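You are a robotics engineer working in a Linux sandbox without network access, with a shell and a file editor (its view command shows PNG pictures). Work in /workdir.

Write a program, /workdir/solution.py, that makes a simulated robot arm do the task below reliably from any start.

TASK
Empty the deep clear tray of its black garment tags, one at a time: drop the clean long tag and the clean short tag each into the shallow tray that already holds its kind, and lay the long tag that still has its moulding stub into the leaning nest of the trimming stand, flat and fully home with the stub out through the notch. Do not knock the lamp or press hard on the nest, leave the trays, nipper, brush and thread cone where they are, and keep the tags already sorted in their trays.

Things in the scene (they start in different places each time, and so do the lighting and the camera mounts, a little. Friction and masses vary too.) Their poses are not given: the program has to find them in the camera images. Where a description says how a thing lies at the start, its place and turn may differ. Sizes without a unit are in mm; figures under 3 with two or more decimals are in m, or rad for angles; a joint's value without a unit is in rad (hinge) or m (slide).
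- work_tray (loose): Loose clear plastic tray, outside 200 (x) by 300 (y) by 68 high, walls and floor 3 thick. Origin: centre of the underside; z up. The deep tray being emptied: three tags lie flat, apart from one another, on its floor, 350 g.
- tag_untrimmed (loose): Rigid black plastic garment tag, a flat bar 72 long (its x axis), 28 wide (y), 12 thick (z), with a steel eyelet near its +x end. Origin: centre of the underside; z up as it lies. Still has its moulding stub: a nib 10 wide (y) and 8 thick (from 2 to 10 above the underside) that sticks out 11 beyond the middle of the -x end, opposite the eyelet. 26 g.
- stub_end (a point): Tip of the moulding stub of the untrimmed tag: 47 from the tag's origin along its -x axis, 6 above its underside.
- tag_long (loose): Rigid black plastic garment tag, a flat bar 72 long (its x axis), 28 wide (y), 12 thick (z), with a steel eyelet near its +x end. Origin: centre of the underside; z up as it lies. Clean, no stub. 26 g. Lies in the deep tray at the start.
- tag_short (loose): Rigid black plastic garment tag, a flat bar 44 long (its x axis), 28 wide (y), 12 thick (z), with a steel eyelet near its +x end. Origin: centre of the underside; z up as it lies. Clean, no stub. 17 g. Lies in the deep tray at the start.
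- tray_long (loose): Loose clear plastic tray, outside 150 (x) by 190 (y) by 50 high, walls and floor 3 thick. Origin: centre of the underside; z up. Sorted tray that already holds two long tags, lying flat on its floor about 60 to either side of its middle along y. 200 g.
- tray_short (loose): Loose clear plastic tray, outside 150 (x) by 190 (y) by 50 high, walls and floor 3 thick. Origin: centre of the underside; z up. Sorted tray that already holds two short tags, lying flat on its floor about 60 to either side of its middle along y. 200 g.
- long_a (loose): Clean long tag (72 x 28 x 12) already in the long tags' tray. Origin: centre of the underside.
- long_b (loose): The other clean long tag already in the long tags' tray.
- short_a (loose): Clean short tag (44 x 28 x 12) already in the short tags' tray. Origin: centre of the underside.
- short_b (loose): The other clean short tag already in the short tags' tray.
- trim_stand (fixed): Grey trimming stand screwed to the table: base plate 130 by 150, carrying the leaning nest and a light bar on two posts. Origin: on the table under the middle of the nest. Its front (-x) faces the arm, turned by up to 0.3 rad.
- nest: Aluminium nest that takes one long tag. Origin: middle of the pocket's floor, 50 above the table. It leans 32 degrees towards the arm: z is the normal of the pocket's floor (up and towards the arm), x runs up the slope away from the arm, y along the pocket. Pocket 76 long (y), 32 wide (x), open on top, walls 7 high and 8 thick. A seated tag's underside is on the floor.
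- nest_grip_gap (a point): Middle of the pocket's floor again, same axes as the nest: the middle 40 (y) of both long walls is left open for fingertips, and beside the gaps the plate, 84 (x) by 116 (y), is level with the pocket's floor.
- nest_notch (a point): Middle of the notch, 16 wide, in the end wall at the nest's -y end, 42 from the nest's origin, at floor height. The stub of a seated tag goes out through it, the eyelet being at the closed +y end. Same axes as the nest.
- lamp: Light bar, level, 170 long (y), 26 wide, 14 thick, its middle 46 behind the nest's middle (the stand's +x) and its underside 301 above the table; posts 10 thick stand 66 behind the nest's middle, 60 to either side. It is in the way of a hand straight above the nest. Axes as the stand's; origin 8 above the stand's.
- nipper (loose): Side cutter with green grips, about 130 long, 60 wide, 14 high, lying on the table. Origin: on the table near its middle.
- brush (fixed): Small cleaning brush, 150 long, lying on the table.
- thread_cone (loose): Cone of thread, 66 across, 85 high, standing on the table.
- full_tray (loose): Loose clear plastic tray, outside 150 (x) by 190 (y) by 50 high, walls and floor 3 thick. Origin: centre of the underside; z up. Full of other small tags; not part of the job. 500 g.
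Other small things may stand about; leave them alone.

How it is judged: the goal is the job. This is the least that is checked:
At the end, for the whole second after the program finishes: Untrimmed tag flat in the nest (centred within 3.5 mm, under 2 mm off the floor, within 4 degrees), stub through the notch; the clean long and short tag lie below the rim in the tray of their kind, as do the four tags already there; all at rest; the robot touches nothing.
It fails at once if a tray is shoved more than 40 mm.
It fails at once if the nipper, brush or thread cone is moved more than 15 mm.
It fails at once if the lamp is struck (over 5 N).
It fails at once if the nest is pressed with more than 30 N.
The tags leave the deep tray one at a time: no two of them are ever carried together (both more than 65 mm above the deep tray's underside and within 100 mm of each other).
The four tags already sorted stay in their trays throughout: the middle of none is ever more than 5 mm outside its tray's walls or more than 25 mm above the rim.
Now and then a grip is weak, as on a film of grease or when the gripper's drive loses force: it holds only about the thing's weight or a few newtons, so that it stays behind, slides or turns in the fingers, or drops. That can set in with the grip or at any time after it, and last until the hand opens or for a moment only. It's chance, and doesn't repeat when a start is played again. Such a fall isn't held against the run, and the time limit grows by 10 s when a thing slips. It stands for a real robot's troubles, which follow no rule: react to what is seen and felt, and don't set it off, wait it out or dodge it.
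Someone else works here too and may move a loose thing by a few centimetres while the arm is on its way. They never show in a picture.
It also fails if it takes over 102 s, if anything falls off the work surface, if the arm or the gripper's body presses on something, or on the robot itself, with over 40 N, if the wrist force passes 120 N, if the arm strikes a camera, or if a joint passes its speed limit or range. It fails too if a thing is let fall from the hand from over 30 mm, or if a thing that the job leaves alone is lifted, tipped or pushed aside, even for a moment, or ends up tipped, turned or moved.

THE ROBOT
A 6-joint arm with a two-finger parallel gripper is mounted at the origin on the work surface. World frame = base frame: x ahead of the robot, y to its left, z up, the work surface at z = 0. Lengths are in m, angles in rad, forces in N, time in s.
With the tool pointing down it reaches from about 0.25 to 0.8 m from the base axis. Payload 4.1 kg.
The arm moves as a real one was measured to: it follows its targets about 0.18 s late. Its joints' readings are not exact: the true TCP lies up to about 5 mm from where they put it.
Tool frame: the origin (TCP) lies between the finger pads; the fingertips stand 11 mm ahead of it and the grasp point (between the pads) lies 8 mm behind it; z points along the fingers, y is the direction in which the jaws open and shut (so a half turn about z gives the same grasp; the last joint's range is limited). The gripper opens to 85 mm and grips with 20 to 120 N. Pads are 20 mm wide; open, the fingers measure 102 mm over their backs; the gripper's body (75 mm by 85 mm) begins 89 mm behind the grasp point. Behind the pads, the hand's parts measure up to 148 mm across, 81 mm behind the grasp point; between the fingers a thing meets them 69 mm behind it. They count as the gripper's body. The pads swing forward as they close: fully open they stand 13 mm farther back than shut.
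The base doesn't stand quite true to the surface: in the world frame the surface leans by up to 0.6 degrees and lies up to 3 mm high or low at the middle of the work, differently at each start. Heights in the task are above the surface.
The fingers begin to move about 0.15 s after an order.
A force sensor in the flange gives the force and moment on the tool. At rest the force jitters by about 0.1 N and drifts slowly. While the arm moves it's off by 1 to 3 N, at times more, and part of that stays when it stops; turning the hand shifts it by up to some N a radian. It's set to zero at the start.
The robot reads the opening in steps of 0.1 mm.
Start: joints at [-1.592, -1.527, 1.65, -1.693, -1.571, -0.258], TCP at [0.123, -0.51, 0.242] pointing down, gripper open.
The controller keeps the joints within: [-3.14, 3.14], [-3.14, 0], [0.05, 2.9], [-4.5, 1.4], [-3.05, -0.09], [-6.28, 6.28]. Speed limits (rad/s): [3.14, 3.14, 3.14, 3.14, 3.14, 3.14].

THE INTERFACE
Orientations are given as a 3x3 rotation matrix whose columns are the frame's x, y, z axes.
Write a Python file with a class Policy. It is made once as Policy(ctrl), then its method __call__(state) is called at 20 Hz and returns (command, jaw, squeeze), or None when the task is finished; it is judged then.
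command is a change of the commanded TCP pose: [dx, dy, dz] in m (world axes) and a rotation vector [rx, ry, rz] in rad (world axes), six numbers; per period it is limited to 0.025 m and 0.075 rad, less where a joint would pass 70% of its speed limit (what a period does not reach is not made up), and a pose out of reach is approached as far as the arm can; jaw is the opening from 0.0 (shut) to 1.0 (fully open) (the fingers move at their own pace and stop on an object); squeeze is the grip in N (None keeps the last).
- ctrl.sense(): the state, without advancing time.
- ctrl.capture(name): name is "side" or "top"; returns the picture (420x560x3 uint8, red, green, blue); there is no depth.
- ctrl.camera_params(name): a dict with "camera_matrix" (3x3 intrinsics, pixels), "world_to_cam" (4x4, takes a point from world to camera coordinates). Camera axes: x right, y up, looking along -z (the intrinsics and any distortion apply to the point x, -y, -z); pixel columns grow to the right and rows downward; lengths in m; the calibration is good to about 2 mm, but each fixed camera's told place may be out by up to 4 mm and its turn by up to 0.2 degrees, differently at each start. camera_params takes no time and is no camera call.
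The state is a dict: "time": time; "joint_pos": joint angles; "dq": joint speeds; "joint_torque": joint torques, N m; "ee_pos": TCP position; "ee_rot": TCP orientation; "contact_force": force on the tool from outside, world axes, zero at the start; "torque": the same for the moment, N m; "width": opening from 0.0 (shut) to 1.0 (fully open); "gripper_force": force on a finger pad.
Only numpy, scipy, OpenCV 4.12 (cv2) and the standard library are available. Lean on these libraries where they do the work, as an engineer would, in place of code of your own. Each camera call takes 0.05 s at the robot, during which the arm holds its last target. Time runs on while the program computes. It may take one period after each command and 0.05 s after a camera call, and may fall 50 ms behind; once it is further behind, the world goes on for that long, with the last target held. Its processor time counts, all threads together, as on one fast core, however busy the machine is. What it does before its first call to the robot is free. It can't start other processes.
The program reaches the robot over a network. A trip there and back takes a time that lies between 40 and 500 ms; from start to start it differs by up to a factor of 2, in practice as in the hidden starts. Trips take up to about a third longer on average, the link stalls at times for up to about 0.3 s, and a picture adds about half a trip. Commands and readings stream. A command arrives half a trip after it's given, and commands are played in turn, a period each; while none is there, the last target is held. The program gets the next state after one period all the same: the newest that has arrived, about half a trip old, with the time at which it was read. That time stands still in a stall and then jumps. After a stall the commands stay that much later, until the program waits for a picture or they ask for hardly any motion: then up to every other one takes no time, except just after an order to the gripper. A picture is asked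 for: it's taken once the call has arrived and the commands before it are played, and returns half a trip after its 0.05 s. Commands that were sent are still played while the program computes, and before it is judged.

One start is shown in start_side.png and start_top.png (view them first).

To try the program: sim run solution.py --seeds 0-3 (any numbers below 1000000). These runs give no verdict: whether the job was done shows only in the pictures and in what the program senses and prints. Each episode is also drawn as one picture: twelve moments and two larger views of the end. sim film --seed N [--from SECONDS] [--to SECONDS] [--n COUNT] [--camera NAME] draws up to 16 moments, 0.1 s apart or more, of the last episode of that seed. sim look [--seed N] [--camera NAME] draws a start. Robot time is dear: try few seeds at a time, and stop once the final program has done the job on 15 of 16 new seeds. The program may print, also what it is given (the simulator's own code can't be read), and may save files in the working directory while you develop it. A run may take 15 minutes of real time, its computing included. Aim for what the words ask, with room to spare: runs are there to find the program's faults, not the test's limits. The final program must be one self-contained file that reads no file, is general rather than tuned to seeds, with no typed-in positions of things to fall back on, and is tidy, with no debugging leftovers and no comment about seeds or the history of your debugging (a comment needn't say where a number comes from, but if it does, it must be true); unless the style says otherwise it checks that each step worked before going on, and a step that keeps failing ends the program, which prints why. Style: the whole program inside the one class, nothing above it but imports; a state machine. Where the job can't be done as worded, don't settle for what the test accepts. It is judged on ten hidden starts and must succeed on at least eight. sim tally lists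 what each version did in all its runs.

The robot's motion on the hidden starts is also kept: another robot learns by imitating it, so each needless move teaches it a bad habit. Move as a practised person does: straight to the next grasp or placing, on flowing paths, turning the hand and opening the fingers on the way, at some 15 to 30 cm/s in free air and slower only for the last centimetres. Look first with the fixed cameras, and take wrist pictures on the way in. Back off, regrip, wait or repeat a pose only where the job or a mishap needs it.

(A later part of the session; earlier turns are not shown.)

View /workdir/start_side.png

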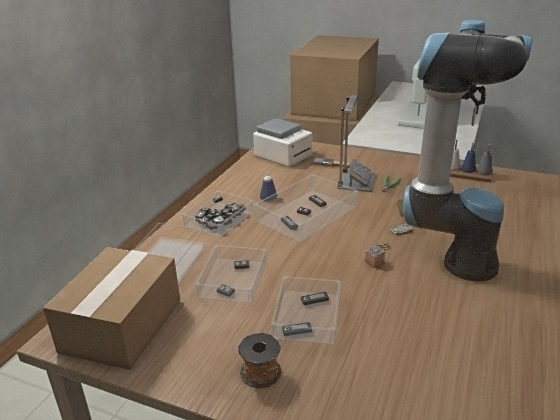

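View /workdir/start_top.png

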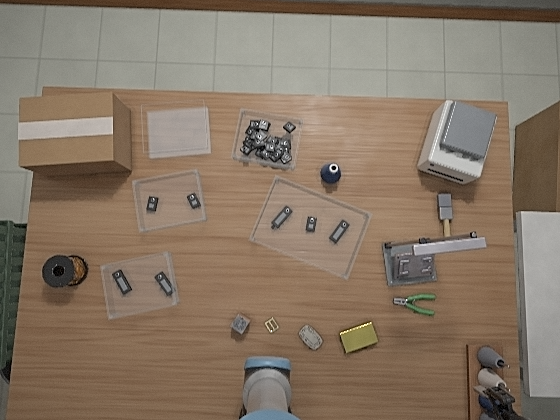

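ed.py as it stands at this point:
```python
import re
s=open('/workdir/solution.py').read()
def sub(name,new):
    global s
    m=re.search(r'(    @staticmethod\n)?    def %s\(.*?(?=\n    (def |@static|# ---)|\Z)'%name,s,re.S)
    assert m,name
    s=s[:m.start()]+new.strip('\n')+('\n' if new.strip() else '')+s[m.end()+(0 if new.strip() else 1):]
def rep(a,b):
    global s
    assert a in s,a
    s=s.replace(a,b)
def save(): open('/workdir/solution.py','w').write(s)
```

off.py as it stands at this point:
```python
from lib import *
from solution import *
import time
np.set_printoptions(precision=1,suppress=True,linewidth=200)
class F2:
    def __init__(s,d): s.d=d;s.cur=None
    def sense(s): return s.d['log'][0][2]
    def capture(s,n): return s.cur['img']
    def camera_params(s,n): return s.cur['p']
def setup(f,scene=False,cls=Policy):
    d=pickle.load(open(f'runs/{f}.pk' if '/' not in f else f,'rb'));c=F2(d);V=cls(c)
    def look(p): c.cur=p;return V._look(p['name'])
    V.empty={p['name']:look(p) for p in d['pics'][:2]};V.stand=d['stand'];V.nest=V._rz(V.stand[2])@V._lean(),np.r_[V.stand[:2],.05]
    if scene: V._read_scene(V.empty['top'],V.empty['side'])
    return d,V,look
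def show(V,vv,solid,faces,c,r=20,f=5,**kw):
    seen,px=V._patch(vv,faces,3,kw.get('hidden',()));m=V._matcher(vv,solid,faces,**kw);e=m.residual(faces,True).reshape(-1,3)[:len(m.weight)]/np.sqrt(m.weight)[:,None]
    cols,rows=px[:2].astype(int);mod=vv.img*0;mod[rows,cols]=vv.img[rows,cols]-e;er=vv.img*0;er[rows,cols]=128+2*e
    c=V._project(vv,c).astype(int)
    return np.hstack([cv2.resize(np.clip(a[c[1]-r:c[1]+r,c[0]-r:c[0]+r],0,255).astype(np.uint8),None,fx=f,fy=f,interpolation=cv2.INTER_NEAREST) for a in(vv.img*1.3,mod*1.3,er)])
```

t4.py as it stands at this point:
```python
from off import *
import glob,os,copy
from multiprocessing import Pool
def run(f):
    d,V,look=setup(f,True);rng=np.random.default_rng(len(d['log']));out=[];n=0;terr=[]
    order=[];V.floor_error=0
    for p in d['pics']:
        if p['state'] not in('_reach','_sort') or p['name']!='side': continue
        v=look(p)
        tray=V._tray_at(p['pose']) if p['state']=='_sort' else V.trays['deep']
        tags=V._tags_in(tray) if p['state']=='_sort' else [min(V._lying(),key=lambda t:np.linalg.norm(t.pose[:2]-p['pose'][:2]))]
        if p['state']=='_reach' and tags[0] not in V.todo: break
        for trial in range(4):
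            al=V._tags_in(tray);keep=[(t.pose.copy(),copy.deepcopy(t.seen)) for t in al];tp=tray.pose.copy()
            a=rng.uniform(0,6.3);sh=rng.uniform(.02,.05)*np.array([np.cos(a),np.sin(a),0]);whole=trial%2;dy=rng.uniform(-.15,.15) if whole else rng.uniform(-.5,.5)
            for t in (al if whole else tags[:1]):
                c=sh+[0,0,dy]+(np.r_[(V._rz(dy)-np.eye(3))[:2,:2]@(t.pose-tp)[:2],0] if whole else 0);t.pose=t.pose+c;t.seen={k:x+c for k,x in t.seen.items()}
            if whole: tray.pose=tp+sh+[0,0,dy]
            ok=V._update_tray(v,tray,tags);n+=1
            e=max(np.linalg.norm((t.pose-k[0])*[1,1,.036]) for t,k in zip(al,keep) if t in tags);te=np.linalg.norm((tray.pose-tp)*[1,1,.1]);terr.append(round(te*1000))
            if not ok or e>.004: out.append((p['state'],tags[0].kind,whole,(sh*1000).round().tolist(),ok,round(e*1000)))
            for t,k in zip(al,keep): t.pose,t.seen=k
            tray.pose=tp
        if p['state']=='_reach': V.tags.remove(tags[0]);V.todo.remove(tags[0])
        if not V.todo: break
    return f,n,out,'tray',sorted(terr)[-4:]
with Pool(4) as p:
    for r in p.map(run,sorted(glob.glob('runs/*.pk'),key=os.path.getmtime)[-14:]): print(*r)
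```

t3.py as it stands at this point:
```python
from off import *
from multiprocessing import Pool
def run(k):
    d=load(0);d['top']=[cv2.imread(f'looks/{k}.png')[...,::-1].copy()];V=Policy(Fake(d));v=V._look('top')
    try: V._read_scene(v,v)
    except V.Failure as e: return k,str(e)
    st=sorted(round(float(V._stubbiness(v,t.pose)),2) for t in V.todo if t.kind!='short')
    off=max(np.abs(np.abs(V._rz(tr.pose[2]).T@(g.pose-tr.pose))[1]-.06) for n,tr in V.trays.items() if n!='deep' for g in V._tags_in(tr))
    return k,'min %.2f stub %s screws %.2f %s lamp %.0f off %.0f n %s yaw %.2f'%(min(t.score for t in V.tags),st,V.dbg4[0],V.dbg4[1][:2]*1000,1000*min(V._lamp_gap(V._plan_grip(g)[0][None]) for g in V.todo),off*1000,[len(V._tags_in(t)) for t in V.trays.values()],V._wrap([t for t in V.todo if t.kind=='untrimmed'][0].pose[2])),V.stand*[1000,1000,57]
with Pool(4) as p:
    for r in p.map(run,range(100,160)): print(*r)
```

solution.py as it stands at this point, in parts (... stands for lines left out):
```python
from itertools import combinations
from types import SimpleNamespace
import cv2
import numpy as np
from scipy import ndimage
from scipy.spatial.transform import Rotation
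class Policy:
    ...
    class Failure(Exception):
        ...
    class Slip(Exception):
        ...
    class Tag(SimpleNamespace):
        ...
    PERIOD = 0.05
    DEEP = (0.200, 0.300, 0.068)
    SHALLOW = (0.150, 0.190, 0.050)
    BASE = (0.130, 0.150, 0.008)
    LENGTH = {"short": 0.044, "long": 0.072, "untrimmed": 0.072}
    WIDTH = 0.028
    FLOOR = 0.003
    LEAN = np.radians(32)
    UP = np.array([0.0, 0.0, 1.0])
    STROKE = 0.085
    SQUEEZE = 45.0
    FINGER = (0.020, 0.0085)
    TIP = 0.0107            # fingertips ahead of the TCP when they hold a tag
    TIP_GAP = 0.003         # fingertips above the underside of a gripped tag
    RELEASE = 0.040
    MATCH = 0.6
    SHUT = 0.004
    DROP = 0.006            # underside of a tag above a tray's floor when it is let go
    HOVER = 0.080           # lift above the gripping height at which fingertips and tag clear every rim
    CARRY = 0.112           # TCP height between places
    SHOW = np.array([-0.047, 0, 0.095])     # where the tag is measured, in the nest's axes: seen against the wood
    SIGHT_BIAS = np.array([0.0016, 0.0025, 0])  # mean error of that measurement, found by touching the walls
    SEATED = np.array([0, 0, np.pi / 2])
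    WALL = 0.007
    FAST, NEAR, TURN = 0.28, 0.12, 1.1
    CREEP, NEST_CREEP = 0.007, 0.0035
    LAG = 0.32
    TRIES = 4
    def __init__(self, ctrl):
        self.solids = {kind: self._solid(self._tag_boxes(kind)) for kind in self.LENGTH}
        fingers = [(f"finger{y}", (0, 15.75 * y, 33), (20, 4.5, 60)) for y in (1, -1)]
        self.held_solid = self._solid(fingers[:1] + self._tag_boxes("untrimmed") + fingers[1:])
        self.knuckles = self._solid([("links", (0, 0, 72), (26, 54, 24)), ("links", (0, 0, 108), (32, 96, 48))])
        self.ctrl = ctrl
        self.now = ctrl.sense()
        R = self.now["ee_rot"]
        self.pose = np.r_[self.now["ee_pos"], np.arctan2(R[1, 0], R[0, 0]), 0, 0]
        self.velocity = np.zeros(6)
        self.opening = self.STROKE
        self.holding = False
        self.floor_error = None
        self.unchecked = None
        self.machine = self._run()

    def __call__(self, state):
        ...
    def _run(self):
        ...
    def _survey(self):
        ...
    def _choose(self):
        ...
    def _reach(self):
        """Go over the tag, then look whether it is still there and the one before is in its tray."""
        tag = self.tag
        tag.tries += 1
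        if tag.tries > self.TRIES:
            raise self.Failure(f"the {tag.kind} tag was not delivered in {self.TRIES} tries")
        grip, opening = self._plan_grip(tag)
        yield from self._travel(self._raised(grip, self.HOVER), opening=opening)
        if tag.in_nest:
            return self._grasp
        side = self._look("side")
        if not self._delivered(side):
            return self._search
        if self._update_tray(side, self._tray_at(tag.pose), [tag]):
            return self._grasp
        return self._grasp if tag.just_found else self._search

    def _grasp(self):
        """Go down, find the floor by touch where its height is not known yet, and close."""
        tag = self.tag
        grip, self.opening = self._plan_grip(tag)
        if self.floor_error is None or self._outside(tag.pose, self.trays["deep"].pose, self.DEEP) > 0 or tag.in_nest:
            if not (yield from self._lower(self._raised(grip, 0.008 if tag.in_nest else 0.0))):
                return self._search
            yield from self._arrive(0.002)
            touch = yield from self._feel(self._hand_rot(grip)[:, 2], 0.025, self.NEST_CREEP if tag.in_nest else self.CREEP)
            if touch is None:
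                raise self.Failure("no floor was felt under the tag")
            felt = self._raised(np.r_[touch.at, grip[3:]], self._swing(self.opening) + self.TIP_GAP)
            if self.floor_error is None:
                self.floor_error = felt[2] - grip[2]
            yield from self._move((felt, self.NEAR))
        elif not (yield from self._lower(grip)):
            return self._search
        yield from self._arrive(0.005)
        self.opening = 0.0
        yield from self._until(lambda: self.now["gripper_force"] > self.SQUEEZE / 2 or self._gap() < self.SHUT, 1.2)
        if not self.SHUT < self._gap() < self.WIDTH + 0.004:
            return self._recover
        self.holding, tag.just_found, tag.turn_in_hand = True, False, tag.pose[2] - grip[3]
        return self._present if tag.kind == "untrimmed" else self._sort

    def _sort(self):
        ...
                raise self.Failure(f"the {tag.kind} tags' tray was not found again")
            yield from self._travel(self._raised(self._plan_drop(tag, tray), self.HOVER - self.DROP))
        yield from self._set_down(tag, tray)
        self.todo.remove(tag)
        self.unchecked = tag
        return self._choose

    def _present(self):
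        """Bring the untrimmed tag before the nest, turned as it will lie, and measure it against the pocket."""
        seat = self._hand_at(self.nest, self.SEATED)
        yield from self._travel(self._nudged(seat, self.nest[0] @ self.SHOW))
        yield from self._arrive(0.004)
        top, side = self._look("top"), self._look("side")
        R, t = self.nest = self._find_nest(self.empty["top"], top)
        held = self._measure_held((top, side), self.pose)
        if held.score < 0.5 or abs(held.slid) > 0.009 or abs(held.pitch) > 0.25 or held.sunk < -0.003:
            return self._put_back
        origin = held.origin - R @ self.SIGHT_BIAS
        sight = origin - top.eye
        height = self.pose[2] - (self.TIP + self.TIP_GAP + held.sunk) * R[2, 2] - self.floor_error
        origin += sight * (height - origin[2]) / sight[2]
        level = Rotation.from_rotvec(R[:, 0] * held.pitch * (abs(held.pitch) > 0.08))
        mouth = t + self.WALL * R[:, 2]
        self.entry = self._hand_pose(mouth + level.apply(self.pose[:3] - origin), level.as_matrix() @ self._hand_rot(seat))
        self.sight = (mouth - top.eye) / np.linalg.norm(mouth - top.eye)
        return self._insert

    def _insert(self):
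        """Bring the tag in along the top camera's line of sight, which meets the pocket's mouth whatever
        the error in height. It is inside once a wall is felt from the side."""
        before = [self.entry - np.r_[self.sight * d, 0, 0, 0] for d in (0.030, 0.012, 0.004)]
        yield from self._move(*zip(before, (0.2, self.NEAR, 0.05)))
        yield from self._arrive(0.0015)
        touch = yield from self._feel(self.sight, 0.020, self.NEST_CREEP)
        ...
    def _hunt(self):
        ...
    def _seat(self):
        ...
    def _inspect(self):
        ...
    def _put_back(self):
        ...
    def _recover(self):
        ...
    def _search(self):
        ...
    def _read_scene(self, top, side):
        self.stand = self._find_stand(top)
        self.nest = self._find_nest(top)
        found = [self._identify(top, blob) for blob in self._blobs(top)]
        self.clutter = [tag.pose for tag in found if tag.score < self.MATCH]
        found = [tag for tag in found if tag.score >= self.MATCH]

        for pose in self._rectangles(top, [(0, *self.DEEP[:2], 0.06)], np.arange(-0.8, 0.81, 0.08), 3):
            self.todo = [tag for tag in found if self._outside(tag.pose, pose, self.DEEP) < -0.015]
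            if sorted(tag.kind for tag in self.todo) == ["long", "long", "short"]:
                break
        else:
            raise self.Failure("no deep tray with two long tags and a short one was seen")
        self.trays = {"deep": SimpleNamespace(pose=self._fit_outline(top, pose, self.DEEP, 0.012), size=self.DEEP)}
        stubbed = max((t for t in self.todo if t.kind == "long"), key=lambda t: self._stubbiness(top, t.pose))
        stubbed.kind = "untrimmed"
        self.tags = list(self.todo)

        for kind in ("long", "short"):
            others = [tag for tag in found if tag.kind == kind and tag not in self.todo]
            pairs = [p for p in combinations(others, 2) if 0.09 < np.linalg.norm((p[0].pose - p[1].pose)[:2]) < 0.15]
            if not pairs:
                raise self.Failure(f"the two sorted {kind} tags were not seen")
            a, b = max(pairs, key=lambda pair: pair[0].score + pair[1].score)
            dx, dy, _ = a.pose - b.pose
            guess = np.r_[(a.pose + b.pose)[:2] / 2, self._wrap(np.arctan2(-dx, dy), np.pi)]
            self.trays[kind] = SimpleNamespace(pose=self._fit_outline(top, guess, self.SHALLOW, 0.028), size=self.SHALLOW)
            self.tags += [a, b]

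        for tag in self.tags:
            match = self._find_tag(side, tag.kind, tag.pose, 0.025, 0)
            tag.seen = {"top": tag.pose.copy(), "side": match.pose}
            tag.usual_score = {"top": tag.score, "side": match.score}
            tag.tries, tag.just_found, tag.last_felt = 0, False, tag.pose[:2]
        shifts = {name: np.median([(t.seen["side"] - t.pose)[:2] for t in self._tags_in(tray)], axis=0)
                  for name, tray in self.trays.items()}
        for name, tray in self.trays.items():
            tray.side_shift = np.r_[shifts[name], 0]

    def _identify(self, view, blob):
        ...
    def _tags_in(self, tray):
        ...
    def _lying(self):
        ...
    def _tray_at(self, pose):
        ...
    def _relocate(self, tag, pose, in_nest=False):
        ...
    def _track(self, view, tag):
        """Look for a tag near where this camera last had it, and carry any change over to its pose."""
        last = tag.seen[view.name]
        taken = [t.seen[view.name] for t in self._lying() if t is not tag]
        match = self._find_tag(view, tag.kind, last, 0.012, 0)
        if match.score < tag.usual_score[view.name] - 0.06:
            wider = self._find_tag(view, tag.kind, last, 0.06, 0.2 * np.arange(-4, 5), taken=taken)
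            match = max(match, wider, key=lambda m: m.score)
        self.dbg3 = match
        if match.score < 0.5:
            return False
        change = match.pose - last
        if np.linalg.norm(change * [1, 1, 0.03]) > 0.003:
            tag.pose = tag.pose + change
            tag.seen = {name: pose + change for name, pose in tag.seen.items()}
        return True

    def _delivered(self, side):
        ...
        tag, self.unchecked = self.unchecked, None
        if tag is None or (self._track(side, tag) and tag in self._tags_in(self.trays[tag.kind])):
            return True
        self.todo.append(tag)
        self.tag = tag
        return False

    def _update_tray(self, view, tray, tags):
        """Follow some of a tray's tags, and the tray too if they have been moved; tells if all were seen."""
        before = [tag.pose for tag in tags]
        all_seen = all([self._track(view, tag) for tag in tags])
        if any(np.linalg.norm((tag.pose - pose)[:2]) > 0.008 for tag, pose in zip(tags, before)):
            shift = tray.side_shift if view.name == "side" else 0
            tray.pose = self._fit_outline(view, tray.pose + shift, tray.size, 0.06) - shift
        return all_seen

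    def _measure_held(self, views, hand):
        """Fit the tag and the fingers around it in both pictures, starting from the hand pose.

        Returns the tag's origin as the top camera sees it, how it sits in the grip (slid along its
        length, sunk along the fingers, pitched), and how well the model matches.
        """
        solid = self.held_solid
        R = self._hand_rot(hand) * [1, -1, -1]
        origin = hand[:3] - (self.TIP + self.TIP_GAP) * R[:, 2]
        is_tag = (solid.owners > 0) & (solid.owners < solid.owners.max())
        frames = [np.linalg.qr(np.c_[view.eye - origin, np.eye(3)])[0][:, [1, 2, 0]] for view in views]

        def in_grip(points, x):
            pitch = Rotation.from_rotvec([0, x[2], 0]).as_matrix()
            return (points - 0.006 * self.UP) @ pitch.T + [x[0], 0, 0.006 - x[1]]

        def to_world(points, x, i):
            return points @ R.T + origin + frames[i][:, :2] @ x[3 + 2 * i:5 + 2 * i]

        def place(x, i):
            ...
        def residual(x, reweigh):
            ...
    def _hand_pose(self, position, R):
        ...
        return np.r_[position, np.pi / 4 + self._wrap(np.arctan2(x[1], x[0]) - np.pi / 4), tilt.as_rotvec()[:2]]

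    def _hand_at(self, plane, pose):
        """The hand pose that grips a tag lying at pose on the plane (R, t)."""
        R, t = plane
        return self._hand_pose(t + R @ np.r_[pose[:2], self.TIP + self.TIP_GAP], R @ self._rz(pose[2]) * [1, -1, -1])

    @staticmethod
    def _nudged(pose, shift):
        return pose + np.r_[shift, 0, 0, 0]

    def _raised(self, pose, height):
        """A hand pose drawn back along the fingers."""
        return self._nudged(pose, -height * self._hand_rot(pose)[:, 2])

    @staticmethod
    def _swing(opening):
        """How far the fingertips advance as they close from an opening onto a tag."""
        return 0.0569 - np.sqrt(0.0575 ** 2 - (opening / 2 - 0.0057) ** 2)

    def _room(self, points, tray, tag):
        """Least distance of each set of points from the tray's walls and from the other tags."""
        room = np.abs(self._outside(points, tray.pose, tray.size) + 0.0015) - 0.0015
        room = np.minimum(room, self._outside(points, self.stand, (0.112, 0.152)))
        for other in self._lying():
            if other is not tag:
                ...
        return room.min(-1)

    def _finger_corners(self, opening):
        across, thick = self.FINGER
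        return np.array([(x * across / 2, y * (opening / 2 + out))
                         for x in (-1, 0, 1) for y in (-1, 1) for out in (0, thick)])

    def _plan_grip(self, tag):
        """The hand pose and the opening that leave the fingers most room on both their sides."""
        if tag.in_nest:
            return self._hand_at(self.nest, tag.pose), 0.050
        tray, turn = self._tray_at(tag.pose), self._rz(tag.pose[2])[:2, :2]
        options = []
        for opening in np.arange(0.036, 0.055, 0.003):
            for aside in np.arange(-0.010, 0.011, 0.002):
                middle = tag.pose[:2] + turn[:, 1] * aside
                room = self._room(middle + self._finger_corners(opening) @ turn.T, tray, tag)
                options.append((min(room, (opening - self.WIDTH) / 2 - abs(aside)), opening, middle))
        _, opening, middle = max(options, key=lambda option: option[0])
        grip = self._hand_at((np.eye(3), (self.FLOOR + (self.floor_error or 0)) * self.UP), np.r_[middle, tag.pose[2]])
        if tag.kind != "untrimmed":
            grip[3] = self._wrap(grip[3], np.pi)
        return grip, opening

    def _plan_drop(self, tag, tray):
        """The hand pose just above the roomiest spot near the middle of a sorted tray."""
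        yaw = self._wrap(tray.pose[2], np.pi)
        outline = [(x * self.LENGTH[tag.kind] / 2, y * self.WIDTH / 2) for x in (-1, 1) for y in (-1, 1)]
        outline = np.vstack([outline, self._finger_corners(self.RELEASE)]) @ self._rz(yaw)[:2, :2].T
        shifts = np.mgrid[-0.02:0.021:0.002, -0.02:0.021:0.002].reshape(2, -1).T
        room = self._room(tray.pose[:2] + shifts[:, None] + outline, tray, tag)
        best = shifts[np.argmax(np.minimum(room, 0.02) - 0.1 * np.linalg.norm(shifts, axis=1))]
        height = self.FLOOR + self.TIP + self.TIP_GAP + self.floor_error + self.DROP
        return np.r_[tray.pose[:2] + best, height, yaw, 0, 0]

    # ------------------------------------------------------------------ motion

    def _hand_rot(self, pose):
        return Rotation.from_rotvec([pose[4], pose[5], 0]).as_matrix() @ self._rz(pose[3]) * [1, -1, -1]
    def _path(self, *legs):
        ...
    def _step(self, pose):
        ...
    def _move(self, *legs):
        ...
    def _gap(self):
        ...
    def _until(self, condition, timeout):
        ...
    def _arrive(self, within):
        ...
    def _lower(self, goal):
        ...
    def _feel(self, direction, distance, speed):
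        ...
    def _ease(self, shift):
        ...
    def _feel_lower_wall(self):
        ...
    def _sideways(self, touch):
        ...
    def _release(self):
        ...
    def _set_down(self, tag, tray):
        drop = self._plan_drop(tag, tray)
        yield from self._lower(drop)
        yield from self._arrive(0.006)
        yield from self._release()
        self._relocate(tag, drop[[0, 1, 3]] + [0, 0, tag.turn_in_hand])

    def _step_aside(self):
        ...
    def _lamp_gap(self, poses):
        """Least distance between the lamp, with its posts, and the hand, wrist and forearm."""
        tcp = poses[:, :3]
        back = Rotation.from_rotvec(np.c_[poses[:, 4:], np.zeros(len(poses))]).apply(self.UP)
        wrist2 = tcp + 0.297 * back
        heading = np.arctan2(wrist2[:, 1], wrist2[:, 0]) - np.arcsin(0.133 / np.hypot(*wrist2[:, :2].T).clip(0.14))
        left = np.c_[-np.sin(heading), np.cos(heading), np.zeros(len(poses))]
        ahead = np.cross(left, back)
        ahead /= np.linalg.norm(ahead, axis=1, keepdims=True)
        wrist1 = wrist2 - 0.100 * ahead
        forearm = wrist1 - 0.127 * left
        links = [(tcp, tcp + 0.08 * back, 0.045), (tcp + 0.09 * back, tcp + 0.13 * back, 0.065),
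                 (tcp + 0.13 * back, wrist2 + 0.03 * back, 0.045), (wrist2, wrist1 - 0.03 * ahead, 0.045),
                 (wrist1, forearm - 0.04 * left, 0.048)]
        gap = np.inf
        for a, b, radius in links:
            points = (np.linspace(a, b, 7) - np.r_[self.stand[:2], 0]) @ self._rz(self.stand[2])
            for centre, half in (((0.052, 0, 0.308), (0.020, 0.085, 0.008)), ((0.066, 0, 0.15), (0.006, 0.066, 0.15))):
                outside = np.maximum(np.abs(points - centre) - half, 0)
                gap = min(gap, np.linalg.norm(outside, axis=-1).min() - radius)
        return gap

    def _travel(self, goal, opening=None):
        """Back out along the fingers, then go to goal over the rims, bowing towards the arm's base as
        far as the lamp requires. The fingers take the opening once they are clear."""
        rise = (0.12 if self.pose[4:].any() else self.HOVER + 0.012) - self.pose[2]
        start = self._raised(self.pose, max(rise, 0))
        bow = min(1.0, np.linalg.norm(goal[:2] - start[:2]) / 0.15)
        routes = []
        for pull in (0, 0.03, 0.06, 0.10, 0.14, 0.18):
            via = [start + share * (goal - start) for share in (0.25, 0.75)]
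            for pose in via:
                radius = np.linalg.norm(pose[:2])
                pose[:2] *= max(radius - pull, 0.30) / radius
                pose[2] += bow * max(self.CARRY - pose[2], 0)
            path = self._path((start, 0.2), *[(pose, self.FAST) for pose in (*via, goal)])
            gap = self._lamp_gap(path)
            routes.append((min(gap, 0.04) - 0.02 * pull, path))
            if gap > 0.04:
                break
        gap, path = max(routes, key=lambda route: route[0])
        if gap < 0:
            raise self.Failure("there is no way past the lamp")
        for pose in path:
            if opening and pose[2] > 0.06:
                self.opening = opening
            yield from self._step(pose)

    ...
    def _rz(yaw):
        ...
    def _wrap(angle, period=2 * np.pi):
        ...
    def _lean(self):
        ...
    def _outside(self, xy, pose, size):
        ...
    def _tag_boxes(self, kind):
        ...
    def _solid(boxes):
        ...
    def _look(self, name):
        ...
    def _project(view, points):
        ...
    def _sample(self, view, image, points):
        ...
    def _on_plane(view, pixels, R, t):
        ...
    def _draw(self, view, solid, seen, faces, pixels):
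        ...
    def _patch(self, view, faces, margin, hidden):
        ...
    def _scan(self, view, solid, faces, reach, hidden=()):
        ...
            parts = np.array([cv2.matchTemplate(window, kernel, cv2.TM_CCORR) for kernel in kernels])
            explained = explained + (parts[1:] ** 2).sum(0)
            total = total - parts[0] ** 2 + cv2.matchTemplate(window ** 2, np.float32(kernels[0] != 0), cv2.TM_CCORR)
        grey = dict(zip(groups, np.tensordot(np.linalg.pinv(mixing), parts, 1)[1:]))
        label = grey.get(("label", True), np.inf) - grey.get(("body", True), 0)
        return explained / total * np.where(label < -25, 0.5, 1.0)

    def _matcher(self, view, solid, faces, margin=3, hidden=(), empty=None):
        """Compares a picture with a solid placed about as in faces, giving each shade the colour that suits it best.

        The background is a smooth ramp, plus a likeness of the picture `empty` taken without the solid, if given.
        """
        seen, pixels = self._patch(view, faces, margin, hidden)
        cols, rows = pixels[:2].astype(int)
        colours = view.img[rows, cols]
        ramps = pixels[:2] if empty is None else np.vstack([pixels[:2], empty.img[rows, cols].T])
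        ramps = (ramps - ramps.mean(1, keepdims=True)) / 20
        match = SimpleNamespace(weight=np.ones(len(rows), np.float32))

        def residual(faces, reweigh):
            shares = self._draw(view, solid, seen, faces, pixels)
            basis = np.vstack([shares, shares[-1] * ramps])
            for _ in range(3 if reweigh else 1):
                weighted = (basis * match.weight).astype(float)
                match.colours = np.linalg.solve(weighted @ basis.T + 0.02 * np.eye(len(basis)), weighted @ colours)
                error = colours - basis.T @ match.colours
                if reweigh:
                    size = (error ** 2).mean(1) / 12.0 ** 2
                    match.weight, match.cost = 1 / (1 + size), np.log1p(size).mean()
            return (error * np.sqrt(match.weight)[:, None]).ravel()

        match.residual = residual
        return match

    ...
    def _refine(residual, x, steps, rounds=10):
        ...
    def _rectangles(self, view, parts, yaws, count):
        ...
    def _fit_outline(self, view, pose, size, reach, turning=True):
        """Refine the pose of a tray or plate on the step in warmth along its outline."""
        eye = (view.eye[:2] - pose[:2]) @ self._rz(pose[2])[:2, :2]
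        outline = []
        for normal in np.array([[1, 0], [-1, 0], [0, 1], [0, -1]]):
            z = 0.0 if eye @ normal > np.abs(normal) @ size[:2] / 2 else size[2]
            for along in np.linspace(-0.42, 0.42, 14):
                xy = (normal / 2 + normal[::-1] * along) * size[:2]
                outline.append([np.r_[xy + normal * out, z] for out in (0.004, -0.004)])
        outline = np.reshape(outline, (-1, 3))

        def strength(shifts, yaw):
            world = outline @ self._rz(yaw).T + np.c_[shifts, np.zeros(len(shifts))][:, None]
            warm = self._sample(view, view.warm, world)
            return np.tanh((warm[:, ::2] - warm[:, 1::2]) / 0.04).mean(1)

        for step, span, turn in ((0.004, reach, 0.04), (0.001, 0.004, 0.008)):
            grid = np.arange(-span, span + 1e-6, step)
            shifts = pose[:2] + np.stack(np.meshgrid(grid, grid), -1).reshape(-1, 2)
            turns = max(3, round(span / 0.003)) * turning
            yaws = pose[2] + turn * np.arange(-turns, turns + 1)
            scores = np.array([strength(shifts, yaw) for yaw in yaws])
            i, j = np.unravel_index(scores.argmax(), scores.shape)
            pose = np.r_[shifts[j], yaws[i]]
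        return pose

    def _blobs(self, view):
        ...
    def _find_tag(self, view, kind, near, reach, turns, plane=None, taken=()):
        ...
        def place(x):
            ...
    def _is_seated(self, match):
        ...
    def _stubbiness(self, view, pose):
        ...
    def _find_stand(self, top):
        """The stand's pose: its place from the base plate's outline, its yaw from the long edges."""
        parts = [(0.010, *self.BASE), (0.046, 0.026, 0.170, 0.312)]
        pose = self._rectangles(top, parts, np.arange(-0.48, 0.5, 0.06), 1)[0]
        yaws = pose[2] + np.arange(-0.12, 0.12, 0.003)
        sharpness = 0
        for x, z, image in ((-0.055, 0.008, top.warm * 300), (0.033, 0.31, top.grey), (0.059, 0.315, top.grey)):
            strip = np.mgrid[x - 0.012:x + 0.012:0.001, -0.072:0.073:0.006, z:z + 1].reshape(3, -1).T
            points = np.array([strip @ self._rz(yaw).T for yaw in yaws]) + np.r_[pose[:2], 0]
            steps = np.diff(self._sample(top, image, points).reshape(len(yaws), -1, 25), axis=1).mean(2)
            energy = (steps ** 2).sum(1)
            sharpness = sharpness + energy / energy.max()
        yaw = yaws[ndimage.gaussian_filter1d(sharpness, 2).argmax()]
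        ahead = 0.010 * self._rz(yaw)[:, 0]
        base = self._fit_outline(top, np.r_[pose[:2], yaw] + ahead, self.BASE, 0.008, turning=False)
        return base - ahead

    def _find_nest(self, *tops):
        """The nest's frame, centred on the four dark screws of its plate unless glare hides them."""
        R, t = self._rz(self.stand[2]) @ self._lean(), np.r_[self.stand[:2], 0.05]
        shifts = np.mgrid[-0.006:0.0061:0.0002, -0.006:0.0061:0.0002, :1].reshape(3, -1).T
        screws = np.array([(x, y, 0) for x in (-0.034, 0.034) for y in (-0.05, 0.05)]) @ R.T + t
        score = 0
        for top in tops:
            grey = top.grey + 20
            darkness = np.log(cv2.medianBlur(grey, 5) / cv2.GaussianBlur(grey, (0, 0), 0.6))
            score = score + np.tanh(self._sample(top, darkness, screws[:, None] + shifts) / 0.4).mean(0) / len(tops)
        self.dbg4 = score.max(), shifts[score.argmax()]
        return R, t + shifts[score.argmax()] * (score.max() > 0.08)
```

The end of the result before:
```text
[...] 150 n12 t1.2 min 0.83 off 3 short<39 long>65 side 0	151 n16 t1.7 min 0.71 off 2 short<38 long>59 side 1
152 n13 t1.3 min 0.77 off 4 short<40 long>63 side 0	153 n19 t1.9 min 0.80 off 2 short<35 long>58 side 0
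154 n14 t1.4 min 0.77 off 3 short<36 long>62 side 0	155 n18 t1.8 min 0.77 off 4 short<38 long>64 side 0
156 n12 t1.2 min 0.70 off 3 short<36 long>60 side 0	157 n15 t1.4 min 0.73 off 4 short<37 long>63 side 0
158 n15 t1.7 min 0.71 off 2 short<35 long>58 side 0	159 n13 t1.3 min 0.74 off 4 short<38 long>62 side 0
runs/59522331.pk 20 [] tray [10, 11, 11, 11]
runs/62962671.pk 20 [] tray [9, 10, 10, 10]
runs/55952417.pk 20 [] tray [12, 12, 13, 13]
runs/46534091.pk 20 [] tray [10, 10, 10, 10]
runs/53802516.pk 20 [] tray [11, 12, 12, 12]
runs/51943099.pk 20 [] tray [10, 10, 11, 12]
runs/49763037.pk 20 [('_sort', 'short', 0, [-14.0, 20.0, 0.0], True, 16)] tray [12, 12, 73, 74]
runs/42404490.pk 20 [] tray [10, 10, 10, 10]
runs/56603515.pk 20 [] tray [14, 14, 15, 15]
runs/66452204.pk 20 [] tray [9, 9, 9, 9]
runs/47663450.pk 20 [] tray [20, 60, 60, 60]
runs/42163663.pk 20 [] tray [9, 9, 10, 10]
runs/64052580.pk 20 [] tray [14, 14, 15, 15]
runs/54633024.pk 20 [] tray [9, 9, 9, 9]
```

```bash
cd /workdir; python3 - <<'E'
from ed import *
s=__import__('ed')
sub('_hand_at','''
    def _hand_at(self, plane, pose, pitch=0.0):
        """The hand pose that grips a tag lying at pose on the plane (R, t), the hand pitched about its jaw axis."""
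        R, t = plane
        hand = R @ self._rz(pose[2]) @ self._ry(pitch)
        tips = t + R @ np.r_[pose[:2], self.TIP_GAP + self.FINGER[0] / 2 * abs(np.sin(pitch))]
        return self._hand_pose(tips + self.TIP * hand[:, 2], hand * [1, -1, -1])

    def _floor(self, above=0.0):
        """The plane of a tray's floor as the arm knows it, or one above that."""
        return np.eye(3), (self.FLOOR + (self.floor_error or 0) + above) * self.UP
''')
sub('_lean','')
rep("self._lean()","self._ry(-self.LEAN)")
rep('''    @staticmethod
    def _wrap''','''    @staticmethod
    def _ry(pitch):
        return Rotation.from_rotvec([0, pitch, 0]).as_matrix()

    @staticmethod
    def _wrap''')
sub('_plan_grip','''
    def _plan_grip(self, tag):
        """The hand pose and opening that leave the fingers most room on both their sides.

        The hand is pitched only where the wrist would otherwise come near the lamp.
        """
        tag.pitch = 0.0
        if tag.in_nest:
            return self._hand_at(self.nest, tag.pose), 0.050
        tray, turn = self._tray_at(tag.pose), self._rz(tag.pose[2])[:2, :2]
        options = []
        for opening in np.arange(0.036, 0.055, 0.003):
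            for aside in np.arange(-0.010, 0.011, 0.002):
                middle = tag.pose[:2] + turn[:, 1] * aside
                room = self._room(middle + self._finger_corners(opening) @ turn.T, tray, tag)
                options.append((min(room, (opening - self.WIDTH) / 2 - abs(aside)), opening, middle))
        _, opening, middle = max(options, key=lambda option: option[0])
        spot = np.r_[middle, tag.pose[2] if tag.kind == "untrimmed" else self._wrap(tag.pose[2], np.pi)]

        def merit(pitch):
            grip = self._hand_at(self._floor(), spot, pitch)
            gap = self._lamp_gap(np.linspace(grip, self._raised(grip, self.HOVER), 5))
            return min(gap, 0.025) - 0.01 * abs(pitch)

        tag.pitch = max(np.linspace(-0.45, 0.45, 7), key=merit)
        return self._hand_at(self._floor(), spot, tag.pitch), opening
''')
rep('''        height = self.FLOOR + self.TIP + self.TIP_GAP + self.floor_error + self.DROP
        return np.r_[tray.pose[:2] + best, height, yaw, 0, 0]''','''        return self._hand_at(self._floor(self.DROP), np.r_[tray.pose[:2] + best, yaw], tag.pitch)''')
rep("self._hand_at(self.nest, self.SEATED)","self._hand_at(self.nest, self.SEATED, self.tag.pitch)")
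sub('_present','''
    def _present(self):
        """Bring the untrimmed tag before the nest, turned as it will lie, and measure it against the pocket."""
        R, t = self.nest
        shown = t + R @ self.SHOW
        yield from self._travel(self._hand_at((R, shown), self.SEATED, self.tag.pitch))
        yield from self._arrive(0.004)
        top, side = self._look("top"), self._look("side")
        held = self._measure_held((top, side), R @ self._rz(self.SEATED[2]), shown)
        if held.score < 0.55 or abs(held.slid) > 0.010 or abs(held.pitch) > 0.25 or held.sunk < -0.004:
            return self._put_back

        R, t = self.nest = self._find_nest(self.empty["top"], top)
        origin = held.origin - R @ self.SIGHT_BIAS
        height = shown[2] - held.sunk * R[2, 2] - self.floor_error
        origin += (origin - top.eye) * (height - origin[2]) / (origin - top.eye)[2]
        level = Rotation.from_rotvec(R[:, 0] * held.pitch * (abs(held.pitch) > 0.08)).as_matrix()
        mouth = t + self.WALL * R[:, 2]
        self.entry = self._hand_pose(mouth + level @ (self.pose[:3] - origin), level @ self._hand_rot(self.pose))
        self.sight = (mouth - top.eye) / np.linalg.norm(mouth - top.eye)
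        return self._insert
''')
sub('_measure_held','''
    def _measure_held(self, views, R, t):
        """Fit the fingers and the tag in them, expected at the frame (R, t), to the top and side pictures.

        Returns the tag's origin as the top camera sees it, how it has shifted in the grip (slid along
        its length, sunk, pitched), and how well the model matches. Each camera has an offset of its own.
        """
        solid = self.held_solid
        is_tag = ((solid.owners > 0) & (solid.owners < solid.owners.max()))[:, None, None]
        hand = self._hand_rot(self.pose) * [1, -1, -1]
        fingers, links = (part.faces @ hand.T + self.pose[:3] - self.TIP * hand[:, 2] for part in (solid, self.links))
        frames = [np.linalg.qr(np.c_[view.eye - t, np.eye(3)])[0][:, [1, 2, 0]] for view in views]

        def in_grip(points, x):
            return ((points - 0.006 * self.UP) @ self._ry(x[2]).T + [x[0], 0, 0.006 - x[1]]) @ R.T + t

        def offset(x, i):
            return frames[i][:, :2] @ x[3 + 2 * i:5 + 2 * i]

        def place(x, i):
            return np.where(is_tag, in_grip(solid.faces, x), fingers) + offset(x, i)

        def residual(x, reweigh):
            prior = x[:3] / [0.006, 0.002, 0.03] * 30
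            return np.concatenate([fit.residual(place(x, i), reweigh) for i, fit in enumerate(fits)] + [prior])

        x = np.zeros(7)
        for i, view in enumerate(views):
            best = cv2.minMaxLoc(self._scan(view, solid, place(x, i), 5, links))[3]
            x[3 + 2 * i:5 + 2 * i] = self._on_plane(view, self._project(view, t) + best - 5, frames[i], t)[0]
        for _ in range(2):
            fits = [self._matcher(view, solid, place(x, i), links + offset(x, i), self.empty[view.name])
                    for i, view in enumerate(views)]
            x = self._refine(residual, x, [0.001, 0.001, 0.03] + [0.001] * 4, 7)
        return SimpleNamespace(origin=in_grip(np.zeros(3), x) + offset(x, 0), slid=x[0], sunk=x[1], pitch=x[2],
                               score=self._scan(views[0], solid, place(x, 0), 1, links + offset(x, 0))[1, 1])
''')
rep("faces, margin=3, hidden=(), empty=None","faces, hidden=(), empty=None")
rep("self._patch(view, faces, margin, hidden)\n        cols, rows = pixels[:2].astype(int)\n        colours","self._patch(view, faces, 3, hidden)\n        cols, rows = pixels[:2].astype(int)\n        colours")
rep("(0, 15.75 * y, 33)","(0, 15.75 * y, 30)")
rep('''self.knuckles = self._solid([("links", (0, 0, 72), (26, 54, 24)), ("links", (0, 0, 108), (32, 96, 48))])''','''self.links = self._solid([("links", (0, 0, 69), (26, 54, 24)), ("links", (0, 0, 105), (32, 96, 48))])''')
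rep('''        rise = (0.12 if self.pose[4:].any() else self.HOVER + 0.012) - self.pose[2]
''','''        rise = (self.HOVER + 0.014 - self.pose[2]) / np.cos(np.linalg.norm(self.pose[4:]))
''')
rep('''                 (wrist1, forearm - 0.04 * left, 0.048)]''','''                 (wrist1, forearm - 0.04 * left, 0.048), (forearm, elbow, 0.045)]''')
rep('''        links = [(tcp''','''        span = forearm - 0.1625 * self.UP
        length = np.linalg.norm(span, axis=1, keepdims=True)
        along = (0.425 ** 2 - 0.392 ** 2 + length ** 2) / (2 * length)
        elbow = 0.1625 * self.UP + (along * span + np.sqrt((0.425 ** 2 - along ** 2).clip(0)) * np.cross(span, left)) / length
        links = [(tcp''')
sub('_update_tray','''
    def _update_tray(self, view, tray, tags):
        """Follow some of a tray's tags, and the tray too if it was moved with them; tells if all were seen."""
        others = [tag for tag in self._tags_in(tray) if tag not in tags]
        before = [tag.pose for tag in tags]
        all_seen = all([self._track(view, tag) for tag in tags])
        moves = [(tag.pose - pose) * [1, 1, 0] for tag, pose in zip(tags, before)]
        if moves and np.linalg.norm(moves, axis=1).min() > 0.008:
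            shift = tray.side_shift if view.name == "side" else 0
            _, staying = self._fit_outline(view, tray.pose + shift, tray.size, 0.008)
            pose, moving = self._fit_outline(view, tray.pose + shift + np.mean(moves, 0), tray.size, 0.016)
            if moving > staying + 0.05:
                change = pose - shift - tray.pose
                for tag in others:
                    self._shift(tag, change + (self._rz(change[2]) - np.eye(3)) @ (tag.pose - tray.pose))
                tray.pose = pose - shift
        return all_seen

    @staticmethod
    def _shift(tag, change):
        tag.pose = tag.pose + change
        tag.seen = {name: pose + change for name, pose in tag.seen.items()}
''')
rep('''            tag.pose = tag.pose + change
            tag.seen = {name: pose + change for name, pose in tag.seen.items()}
        return True''','''            self._shift(tag, change)
        return True''')
rep('''            pose = np.r_[shifts[j], yaws[i]]
        return pose
''','''            pose = np.r_[shifts[j], yaws[i]]
        return pose, scores.max()
''')
rep("along its outline.","along its outline; also returns its strength.")
rep("self.DEEP, 0.012)","self.DEEP, 0.012)[0]");rep("self.SHALLOW, 0.028)","self.SHALLOW, 0.028)[0]");rep("base = self._fit_outline","base, _ = self._fit_outline")
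rep("self._relocate(tag, drop[[0, 1, 3]] + [0, 0, tag.turn_in_hand])","self._relocate(tag, np.r_[self._raised(drop, -self.TIP)[:2], drop[3] + tag.turn_in_hand])")
save()
E
cat > t6.py <<'E'
from off import *
from multiprocessing import Pool
def run(k):
    if k<100: d=load(k)
    else: d=load(0);d['top']=d['side']=[cv2.imread(f'looks/{k}.png')[...,::-1].copy()];d['side_p']=d['top_p']
    V=Policy(Fake(d));v=V._look('top');V._read_scene(v,V._look('side'));V.floor_error=0;g=[];pit=[]
    def go(goal):
        P=[]
        for p in V._travel(goal): P.append(p)
        P=np.array(P);line=goal[:2]-V.pose[:2];V.pose=P[-1];g.append(round(V._lamp_gap(P)*1000))
    for t in sorted(V.todo,key=lambda t:(t.kind=='untrimmed',t.pose[1])):
        gr,_=V._plan_grip(t);pit.append(round(float(t.pitch),2));go(V._raised(gr,.08));V.pose=gr
        if t.kind!='untrimmed': dr=V._plan_drop(t,V.trays[t.kind]);go(V._raised(dr,.074));V.pose=dr
        else: go(V._hand_at((V.nest[0],V.nest[1]+V.nest[0]@V.SHOW),V.SEATED,t.pitch))
    return k,g,pit
with Pool(4) as p:
    for r in p.map(run,list(range(16))+list(range(100,160))):
        if min(r[1])<35 or any(r[2]): print(*r)
E
export OMP_NUM_THREADS=1 OPENBLAS_NUM_THREADS=1; python3 t6.py; python3 t4.py
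```

```text
119 [40, 29, 185, 171, 114, 67] [-0.0, -0.0, -0.0]
135 [46, 61, 78, 52, 131, 64] [-0.15, -0.0, -0.0]
149 [49, 55, 82, 56, 104, 58] [-0.3, -0.3, -0.0]
153 [56, 78, 152, 136, 56, 27] [-0.0, -0.0, -0.15]
155 [58, 27, 88, 64, 159, 47] [-0.15, -0.0, -0.0]
multiprocessing.pool.RemoteTraceback: 
"""
Traceback (most recent call last):
  File "/workdir/t4.py", line 5, in run
    d,V,look=setup(f,True);rng=np.random.default_rng(len(d['log']));out=[];n=0;terr=[]
             ~~~~~^^^^^^^^
  File "/workdir/off.py", line 13, in setup
    V.empty={p['name']:look(p) for p in d['pics'][:2]};V.stand=d['stand'];V.nest=V._rz(V.stand[2])@V._lean(),np.r_[V.stand[:2],.05]
                                                                                                   ^^^^^^^
AttributeError: 'Policy' object has no attribute '_lean'. Did you mean: '_scan'?
"""

The above exception was the direct cause of the following exception:

Traceback (most recent call last):
  File "/workdir/t4.py", line 28, in <module>
    for r in p.map(run,sorted(glob.glob('runs/*.pk'),key=os.path.getmtime)[-14:]): print(*r)
             ~~~~~^^^^^^^^^^^^^^^^^^^^^^^^^^^^^^^^^^^^^^^^^^^^^^^^^^^^^^^^^^^^^^^
AttributeError: 'Policy' object has no attribute '_lean'
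```

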